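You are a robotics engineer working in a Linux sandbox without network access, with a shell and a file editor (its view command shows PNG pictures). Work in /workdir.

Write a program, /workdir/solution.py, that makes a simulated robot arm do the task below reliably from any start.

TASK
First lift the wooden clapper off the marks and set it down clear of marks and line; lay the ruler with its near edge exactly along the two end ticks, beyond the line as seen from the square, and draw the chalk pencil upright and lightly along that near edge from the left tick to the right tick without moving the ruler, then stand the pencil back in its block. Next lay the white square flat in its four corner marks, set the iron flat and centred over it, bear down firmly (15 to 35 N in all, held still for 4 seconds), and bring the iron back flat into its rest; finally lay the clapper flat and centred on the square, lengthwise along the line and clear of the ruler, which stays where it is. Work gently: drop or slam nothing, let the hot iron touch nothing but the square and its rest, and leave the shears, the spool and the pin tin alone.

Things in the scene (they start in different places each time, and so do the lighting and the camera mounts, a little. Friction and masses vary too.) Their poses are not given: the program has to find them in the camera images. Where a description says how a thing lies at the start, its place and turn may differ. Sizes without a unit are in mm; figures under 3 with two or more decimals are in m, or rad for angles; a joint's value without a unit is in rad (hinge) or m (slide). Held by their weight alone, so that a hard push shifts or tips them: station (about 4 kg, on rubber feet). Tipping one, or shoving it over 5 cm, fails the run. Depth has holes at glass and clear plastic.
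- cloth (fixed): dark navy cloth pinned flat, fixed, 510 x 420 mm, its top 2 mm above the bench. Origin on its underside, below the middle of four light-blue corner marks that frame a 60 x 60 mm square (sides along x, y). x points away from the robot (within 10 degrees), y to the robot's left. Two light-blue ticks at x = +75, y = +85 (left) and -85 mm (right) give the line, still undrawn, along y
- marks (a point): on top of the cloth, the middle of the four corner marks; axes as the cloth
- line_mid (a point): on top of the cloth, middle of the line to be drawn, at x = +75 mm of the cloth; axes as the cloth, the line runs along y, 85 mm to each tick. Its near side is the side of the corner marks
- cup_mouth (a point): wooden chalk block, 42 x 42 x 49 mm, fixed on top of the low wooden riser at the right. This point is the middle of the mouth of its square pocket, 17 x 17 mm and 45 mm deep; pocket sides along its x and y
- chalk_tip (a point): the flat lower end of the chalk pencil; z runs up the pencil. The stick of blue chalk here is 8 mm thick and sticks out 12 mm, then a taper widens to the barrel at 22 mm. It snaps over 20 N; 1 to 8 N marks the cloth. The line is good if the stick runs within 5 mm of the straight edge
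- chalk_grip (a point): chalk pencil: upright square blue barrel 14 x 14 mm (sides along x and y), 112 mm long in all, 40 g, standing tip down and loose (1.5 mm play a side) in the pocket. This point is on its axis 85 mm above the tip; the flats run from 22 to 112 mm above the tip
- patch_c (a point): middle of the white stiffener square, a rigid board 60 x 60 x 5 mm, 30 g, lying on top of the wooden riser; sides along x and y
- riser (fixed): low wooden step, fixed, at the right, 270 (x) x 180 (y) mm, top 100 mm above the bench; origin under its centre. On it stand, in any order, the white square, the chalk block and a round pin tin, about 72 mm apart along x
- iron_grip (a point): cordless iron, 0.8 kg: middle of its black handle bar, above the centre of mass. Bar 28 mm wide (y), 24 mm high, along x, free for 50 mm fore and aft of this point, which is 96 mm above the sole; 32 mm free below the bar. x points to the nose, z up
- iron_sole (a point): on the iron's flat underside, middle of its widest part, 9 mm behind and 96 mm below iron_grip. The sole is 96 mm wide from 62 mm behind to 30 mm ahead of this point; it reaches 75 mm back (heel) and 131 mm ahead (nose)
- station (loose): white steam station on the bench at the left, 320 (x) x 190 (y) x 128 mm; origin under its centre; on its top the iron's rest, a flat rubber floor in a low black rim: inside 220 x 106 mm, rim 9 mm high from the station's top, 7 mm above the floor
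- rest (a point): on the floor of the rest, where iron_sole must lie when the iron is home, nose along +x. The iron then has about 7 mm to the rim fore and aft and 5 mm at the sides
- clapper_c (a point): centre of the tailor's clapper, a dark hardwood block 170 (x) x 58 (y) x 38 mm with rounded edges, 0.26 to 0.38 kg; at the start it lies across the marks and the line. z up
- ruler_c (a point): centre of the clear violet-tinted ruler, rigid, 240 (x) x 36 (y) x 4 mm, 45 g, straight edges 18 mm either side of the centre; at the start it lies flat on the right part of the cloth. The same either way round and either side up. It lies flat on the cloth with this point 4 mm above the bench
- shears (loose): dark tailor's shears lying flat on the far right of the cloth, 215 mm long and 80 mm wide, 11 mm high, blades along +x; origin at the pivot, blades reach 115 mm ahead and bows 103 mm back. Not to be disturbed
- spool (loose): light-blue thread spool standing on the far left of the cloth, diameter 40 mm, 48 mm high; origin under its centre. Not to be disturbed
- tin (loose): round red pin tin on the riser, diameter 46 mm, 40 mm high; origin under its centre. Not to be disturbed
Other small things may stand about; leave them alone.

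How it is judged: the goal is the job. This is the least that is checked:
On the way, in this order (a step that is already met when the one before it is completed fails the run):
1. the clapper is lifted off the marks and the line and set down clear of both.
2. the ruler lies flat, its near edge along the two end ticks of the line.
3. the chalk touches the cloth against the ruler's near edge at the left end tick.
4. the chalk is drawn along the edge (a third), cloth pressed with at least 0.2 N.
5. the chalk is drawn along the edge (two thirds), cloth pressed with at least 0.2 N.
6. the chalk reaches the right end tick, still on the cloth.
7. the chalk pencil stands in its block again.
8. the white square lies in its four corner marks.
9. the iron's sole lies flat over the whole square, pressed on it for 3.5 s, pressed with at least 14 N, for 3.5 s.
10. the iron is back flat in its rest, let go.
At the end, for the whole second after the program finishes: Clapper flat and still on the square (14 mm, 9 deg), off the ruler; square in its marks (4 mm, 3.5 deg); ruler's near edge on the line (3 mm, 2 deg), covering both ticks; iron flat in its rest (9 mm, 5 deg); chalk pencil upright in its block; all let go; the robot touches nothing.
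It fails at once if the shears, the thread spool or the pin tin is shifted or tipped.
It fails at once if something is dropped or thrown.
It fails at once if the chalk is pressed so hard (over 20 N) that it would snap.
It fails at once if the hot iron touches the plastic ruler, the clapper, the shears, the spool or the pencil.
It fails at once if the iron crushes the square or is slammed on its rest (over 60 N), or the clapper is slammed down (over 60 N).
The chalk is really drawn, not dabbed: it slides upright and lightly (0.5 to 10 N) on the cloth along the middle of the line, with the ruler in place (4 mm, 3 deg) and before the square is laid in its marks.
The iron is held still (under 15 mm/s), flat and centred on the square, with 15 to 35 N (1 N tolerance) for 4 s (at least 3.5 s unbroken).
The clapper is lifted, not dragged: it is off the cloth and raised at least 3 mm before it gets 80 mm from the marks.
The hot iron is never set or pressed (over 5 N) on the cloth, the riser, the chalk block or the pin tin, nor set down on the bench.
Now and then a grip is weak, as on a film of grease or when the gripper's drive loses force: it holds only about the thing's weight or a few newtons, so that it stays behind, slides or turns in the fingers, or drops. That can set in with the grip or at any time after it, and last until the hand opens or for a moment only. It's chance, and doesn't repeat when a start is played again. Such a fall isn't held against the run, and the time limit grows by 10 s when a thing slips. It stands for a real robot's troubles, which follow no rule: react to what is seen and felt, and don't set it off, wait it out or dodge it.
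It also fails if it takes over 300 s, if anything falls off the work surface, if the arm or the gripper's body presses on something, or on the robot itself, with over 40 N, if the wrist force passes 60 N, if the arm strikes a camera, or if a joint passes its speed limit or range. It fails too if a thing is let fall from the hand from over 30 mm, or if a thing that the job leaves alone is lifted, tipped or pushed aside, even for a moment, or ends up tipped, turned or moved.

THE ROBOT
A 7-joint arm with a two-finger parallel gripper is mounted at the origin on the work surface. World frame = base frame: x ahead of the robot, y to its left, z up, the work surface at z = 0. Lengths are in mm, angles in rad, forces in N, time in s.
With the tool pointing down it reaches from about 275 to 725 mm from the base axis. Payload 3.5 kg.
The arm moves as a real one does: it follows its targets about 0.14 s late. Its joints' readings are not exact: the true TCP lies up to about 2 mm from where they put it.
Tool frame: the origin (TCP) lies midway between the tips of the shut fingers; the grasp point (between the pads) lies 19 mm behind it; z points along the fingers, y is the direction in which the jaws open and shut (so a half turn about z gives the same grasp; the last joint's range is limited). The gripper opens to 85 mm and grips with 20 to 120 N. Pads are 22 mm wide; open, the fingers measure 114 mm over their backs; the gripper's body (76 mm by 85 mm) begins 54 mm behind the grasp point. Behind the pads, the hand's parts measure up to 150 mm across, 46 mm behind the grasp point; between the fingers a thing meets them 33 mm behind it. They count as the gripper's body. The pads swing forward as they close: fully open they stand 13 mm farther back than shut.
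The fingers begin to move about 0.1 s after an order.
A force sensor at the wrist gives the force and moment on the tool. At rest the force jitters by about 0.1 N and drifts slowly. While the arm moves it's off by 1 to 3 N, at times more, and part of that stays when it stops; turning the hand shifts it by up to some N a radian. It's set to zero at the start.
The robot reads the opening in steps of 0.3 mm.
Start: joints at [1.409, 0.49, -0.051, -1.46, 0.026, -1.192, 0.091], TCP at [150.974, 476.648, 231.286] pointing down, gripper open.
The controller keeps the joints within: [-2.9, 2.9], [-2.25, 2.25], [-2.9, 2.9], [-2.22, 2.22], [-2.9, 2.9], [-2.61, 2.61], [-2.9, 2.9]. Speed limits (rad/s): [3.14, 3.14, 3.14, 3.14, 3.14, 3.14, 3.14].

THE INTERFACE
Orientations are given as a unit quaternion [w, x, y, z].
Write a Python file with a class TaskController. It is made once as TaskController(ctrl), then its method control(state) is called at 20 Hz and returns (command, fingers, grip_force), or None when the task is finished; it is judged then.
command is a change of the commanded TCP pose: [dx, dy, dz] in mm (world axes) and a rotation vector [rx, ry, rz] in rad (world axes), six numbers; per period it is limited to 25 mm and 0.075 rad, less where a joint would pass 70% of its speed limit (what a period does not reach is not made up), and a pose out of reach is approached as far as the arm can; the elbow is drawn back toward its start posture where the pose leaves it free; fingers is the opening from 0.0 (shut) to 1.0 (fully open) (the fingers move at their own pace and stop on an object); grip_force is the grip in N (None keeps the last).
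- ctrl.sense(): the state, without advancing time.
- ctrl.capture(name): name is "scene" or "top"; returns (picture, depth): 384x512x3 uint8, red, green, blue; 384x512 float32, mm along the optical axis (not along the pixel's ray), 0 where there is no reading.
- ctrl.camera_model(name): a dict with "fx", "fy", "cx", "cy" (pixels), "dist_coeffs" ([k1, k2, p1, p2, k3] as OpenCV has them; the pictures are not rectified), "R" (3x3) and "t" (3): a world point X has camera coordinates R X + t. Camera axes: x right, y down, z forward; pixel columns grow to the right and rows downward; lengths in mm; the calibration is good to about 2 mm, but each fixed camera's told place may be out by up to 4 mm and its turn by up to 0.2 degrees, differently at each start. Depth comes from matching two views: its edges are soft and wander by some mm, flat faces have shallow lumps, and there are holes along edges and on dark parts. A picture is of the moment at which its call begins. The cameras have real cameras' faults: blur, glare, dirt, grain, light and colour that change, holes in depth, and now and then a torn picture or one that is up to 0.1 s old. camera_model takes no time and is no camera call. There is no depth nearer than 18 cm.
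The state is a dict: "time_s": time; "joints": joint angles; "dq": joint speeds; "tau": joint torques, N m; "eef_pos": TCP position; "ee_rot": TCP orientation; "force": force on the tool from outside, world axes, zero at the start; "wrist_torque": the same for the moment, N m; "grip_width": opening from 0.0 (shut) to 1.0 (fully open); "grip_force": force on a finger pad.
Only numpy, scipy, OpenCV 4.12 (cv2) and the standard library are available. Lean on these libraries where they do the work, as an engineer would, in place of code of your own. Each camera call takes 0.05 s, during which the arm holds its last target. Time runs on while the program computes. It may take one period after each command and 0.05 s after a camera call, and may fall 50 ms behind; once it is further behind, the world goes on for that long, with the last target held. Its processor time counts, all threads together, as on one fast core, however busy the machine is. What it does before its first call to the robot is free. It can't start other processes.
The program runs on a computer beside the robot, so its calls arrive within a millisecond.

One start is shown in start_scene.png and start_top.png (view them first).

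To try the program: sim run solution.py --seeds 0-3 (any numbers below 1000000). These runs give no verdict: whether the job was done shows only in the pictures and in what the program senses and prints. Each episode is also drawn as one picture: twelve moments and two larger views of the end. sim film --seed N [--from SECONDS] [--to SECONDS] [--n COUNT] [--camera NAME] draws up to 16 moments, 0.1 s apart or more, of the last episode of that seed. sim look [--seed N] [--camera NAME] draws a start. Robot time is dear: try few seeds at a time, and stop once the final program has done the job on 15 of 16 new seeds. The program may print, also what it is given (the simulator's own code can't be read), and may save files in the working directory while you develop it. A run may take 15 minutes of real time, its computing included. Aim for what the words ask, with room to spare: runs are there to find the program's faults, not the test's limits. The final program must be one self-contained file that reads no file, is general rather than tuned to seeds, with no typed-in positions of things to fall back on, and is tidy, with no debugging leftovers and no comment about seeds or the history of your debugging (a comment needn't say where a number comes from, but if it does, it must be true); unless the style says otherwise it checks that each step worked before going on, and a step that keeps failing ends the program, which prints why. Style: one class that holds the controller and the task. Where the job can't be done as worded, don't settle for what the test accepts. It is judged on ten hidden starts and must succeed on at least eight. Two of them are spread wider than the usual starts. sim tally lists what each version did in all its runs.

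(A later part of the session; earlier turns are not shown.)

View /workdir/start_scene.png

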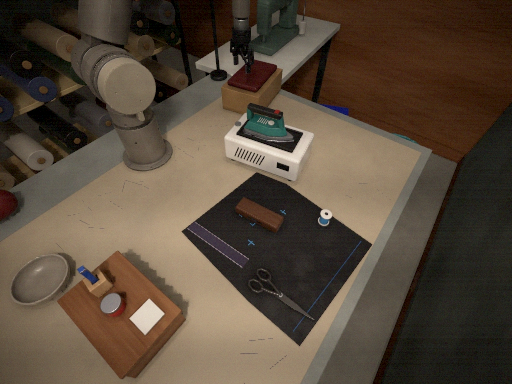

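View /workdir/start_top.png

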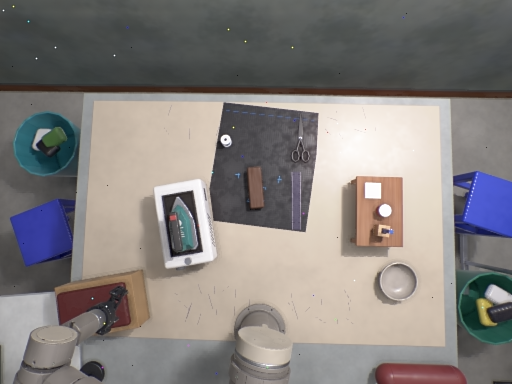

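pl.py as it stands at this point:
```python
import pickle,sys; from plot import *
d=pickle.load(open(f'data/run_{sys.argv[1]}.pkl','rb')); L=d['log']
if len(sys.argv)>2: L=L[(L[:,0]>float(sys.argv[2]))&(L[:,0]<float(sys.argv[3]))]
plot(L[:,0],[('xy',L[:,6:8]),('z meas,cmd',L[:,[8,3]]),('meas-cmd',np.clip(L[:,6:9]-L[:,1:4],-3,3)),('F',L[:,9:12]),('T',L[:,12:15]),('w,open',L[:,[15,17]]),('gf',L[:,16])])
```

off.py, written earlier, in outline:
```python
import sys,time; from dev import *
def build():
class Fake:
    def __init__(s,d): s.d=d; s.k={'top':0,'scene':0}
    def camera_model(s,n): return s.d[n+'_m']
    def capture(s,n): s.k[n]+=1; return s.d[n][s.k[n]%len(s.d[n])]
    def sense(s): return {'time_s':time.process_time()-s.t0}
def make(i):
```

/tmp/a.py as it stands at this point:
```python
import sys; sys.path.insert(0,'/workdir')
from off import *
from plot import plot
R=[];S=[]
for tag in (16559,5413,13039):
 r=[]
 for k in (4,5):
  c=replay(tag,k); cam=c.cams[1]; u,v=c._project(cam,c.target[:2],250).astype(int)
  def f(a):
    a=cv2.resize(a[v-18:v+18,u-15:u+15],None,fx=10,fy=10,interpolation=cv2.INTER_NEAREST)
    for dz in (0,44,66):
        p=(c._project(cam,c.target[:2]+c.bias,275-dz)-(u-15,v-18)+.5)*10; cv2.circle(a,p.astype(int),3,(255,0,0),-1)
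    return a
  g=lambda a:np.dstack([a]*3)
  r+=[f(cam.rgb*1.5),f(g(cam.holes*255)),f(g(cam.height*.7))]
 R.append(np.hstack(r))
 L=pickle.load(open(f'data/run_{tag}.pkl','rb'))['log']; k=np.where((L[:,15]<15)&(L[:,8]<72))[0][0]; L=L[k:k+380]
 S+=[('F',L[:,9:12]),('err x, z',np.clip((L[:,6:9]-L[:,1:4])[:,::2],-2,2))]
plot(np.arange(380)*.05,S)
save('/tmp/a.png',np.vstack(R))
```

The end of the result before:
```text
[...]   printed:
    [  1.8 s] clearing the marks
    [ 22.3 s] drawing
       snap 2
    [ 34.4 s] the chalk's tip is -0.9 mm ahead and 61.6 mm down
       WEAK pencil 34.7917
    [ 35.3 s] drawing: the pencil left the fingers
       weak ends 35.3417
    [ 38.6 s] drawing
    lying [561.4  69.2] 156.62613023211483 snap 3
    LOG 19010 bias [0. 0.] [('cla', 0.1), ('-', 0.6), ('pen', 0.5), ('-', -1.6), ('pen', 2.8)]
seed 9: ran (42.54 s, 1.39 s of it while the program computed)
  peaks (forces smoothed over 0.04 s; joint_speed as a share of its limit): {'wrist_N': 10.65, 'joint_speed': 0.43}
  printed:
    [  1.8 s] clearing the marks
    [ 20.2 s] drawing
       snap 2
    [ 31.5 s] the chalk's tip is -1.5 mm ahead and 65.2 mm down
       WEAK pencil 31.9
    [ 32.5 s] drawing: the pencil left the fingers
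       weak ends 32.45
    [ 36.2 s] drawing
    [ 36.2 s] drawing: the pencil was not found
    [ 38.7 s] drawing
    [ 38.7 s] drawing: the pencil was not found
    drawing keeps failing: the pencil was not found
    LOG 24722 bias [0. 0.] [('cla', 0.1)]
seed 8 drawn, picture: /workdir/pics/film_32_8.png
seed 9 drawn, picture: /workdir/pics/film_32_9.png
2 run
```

```bash
cd /workdir; sim film --seed 8 --from 38 --to 90 --n 16; cp pics/$(ls -t pics | head -1) /tmp/f.png; python3 pl.py 19010 50 91; python3 - <<'E'
from off import *
R=[]
for tag,k in ((19010,3),(24722,3)):
    c=replay(tag,k); R.append(np.hstack([cv2.resize(cam.rgb[100:330,100:400],None,fx=3,fy=3) for cam in c.cams]))
save('/tmp/a.png',np.vstack(R))
L=pickle.load(open('data/run_19010.pkl','rb'))['log']; np.set_printoptions(suppress=True,precision=2,linewidth=200); print(L[L[:,0]>52][::30][:,[0,18,19,20,21,22,23,24]])
E
```

View /tmp/f.png

View /tmp/a.png

View /tmp/p.png

```text
picture: /workdir/pics/part_1_8.png
[[52.02  0.4   0.84 -0.13 -1.67  0.17 -0.64  1.66]
 [53.52  0.39  0.77 -0.12 -1.67  0.13 -0.71  1.69]
 [55.02  0.38  0.45 -0.11 -1.4   0.05 -1.3   1.76]
 [56.52 -0.13  0.47  0.05 -1.38  0.53 -1.41  1.28]
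 [58.02 -0.35  0.54  0.17 -1.39  0.66 -1.5   1.14]
 [59.52 -0.38  0.8   0.22 -1.53  0.64 -1.17  0.92]
 [61.02 -0.41  0.95  0.27 -1.53  0.61 -1.04  0.84]
 [62.52 -0.43  0.97  0.29 -1.54  0.6  -1.02  0.85]
 [64.02 -0.44  0.96  0.31 -1.55  0.59 -1.02  0.86]
 [65.52 -0.43  0.78  0.3  -1.56  0.6  -1.14  0.95]
 [67.02 -0.34  0.69  0.24 -1.58  0.56 -1.12  1.04]
 [68.52  0.33  0.5  -0.04 -1.58  0.03 -1.07  1.77]
 [70.02  0.79  0.71 -0.18 -1.38 -0.45 -1.45  2.26]
 [71.52  0.82  0.78 -0.22 -1.34 -0.5  -1.5   2.28]
 [73.02  0.18  0.76 -0.41 -1.52 -0.64 -0.94  1.88]
 [74.52 -0.01  0.77 -0.46 -1.54 -0.65 -0.77  1.76]
 [76.02  0.02  0.84 -0.5  -1.58 -0.65 -0.68  1.82]
 [77.52  0.03  0.88 -0.53 -1.58 -0.63 -0.65  1.83]
 [79.02  0.04  0.91 -0.55 -1.58 -0.61 -0.62  1.84]
 [80.52  0.05  0.95 -0.57 -1.59 -0.59 -0.59  1.84]
 [82.02  0.06  0.98 -0.59 -1.59 -0.57 -0.55  1.85]
 [83.52  0.07  1.   -0.6  -1.59 -0.55 -0.53  1.85]
 [85.02  0.06  0.89 -0.58 -1.54 -0.54 -0.66  1.74]
 [86.52  0.3   0.67 -0.46 -1.52 -0.42 -1.    1.75]
 [88.02  0.98  0.14 -0.28 -1.84 -0.02 -1.2   2.13]]
```

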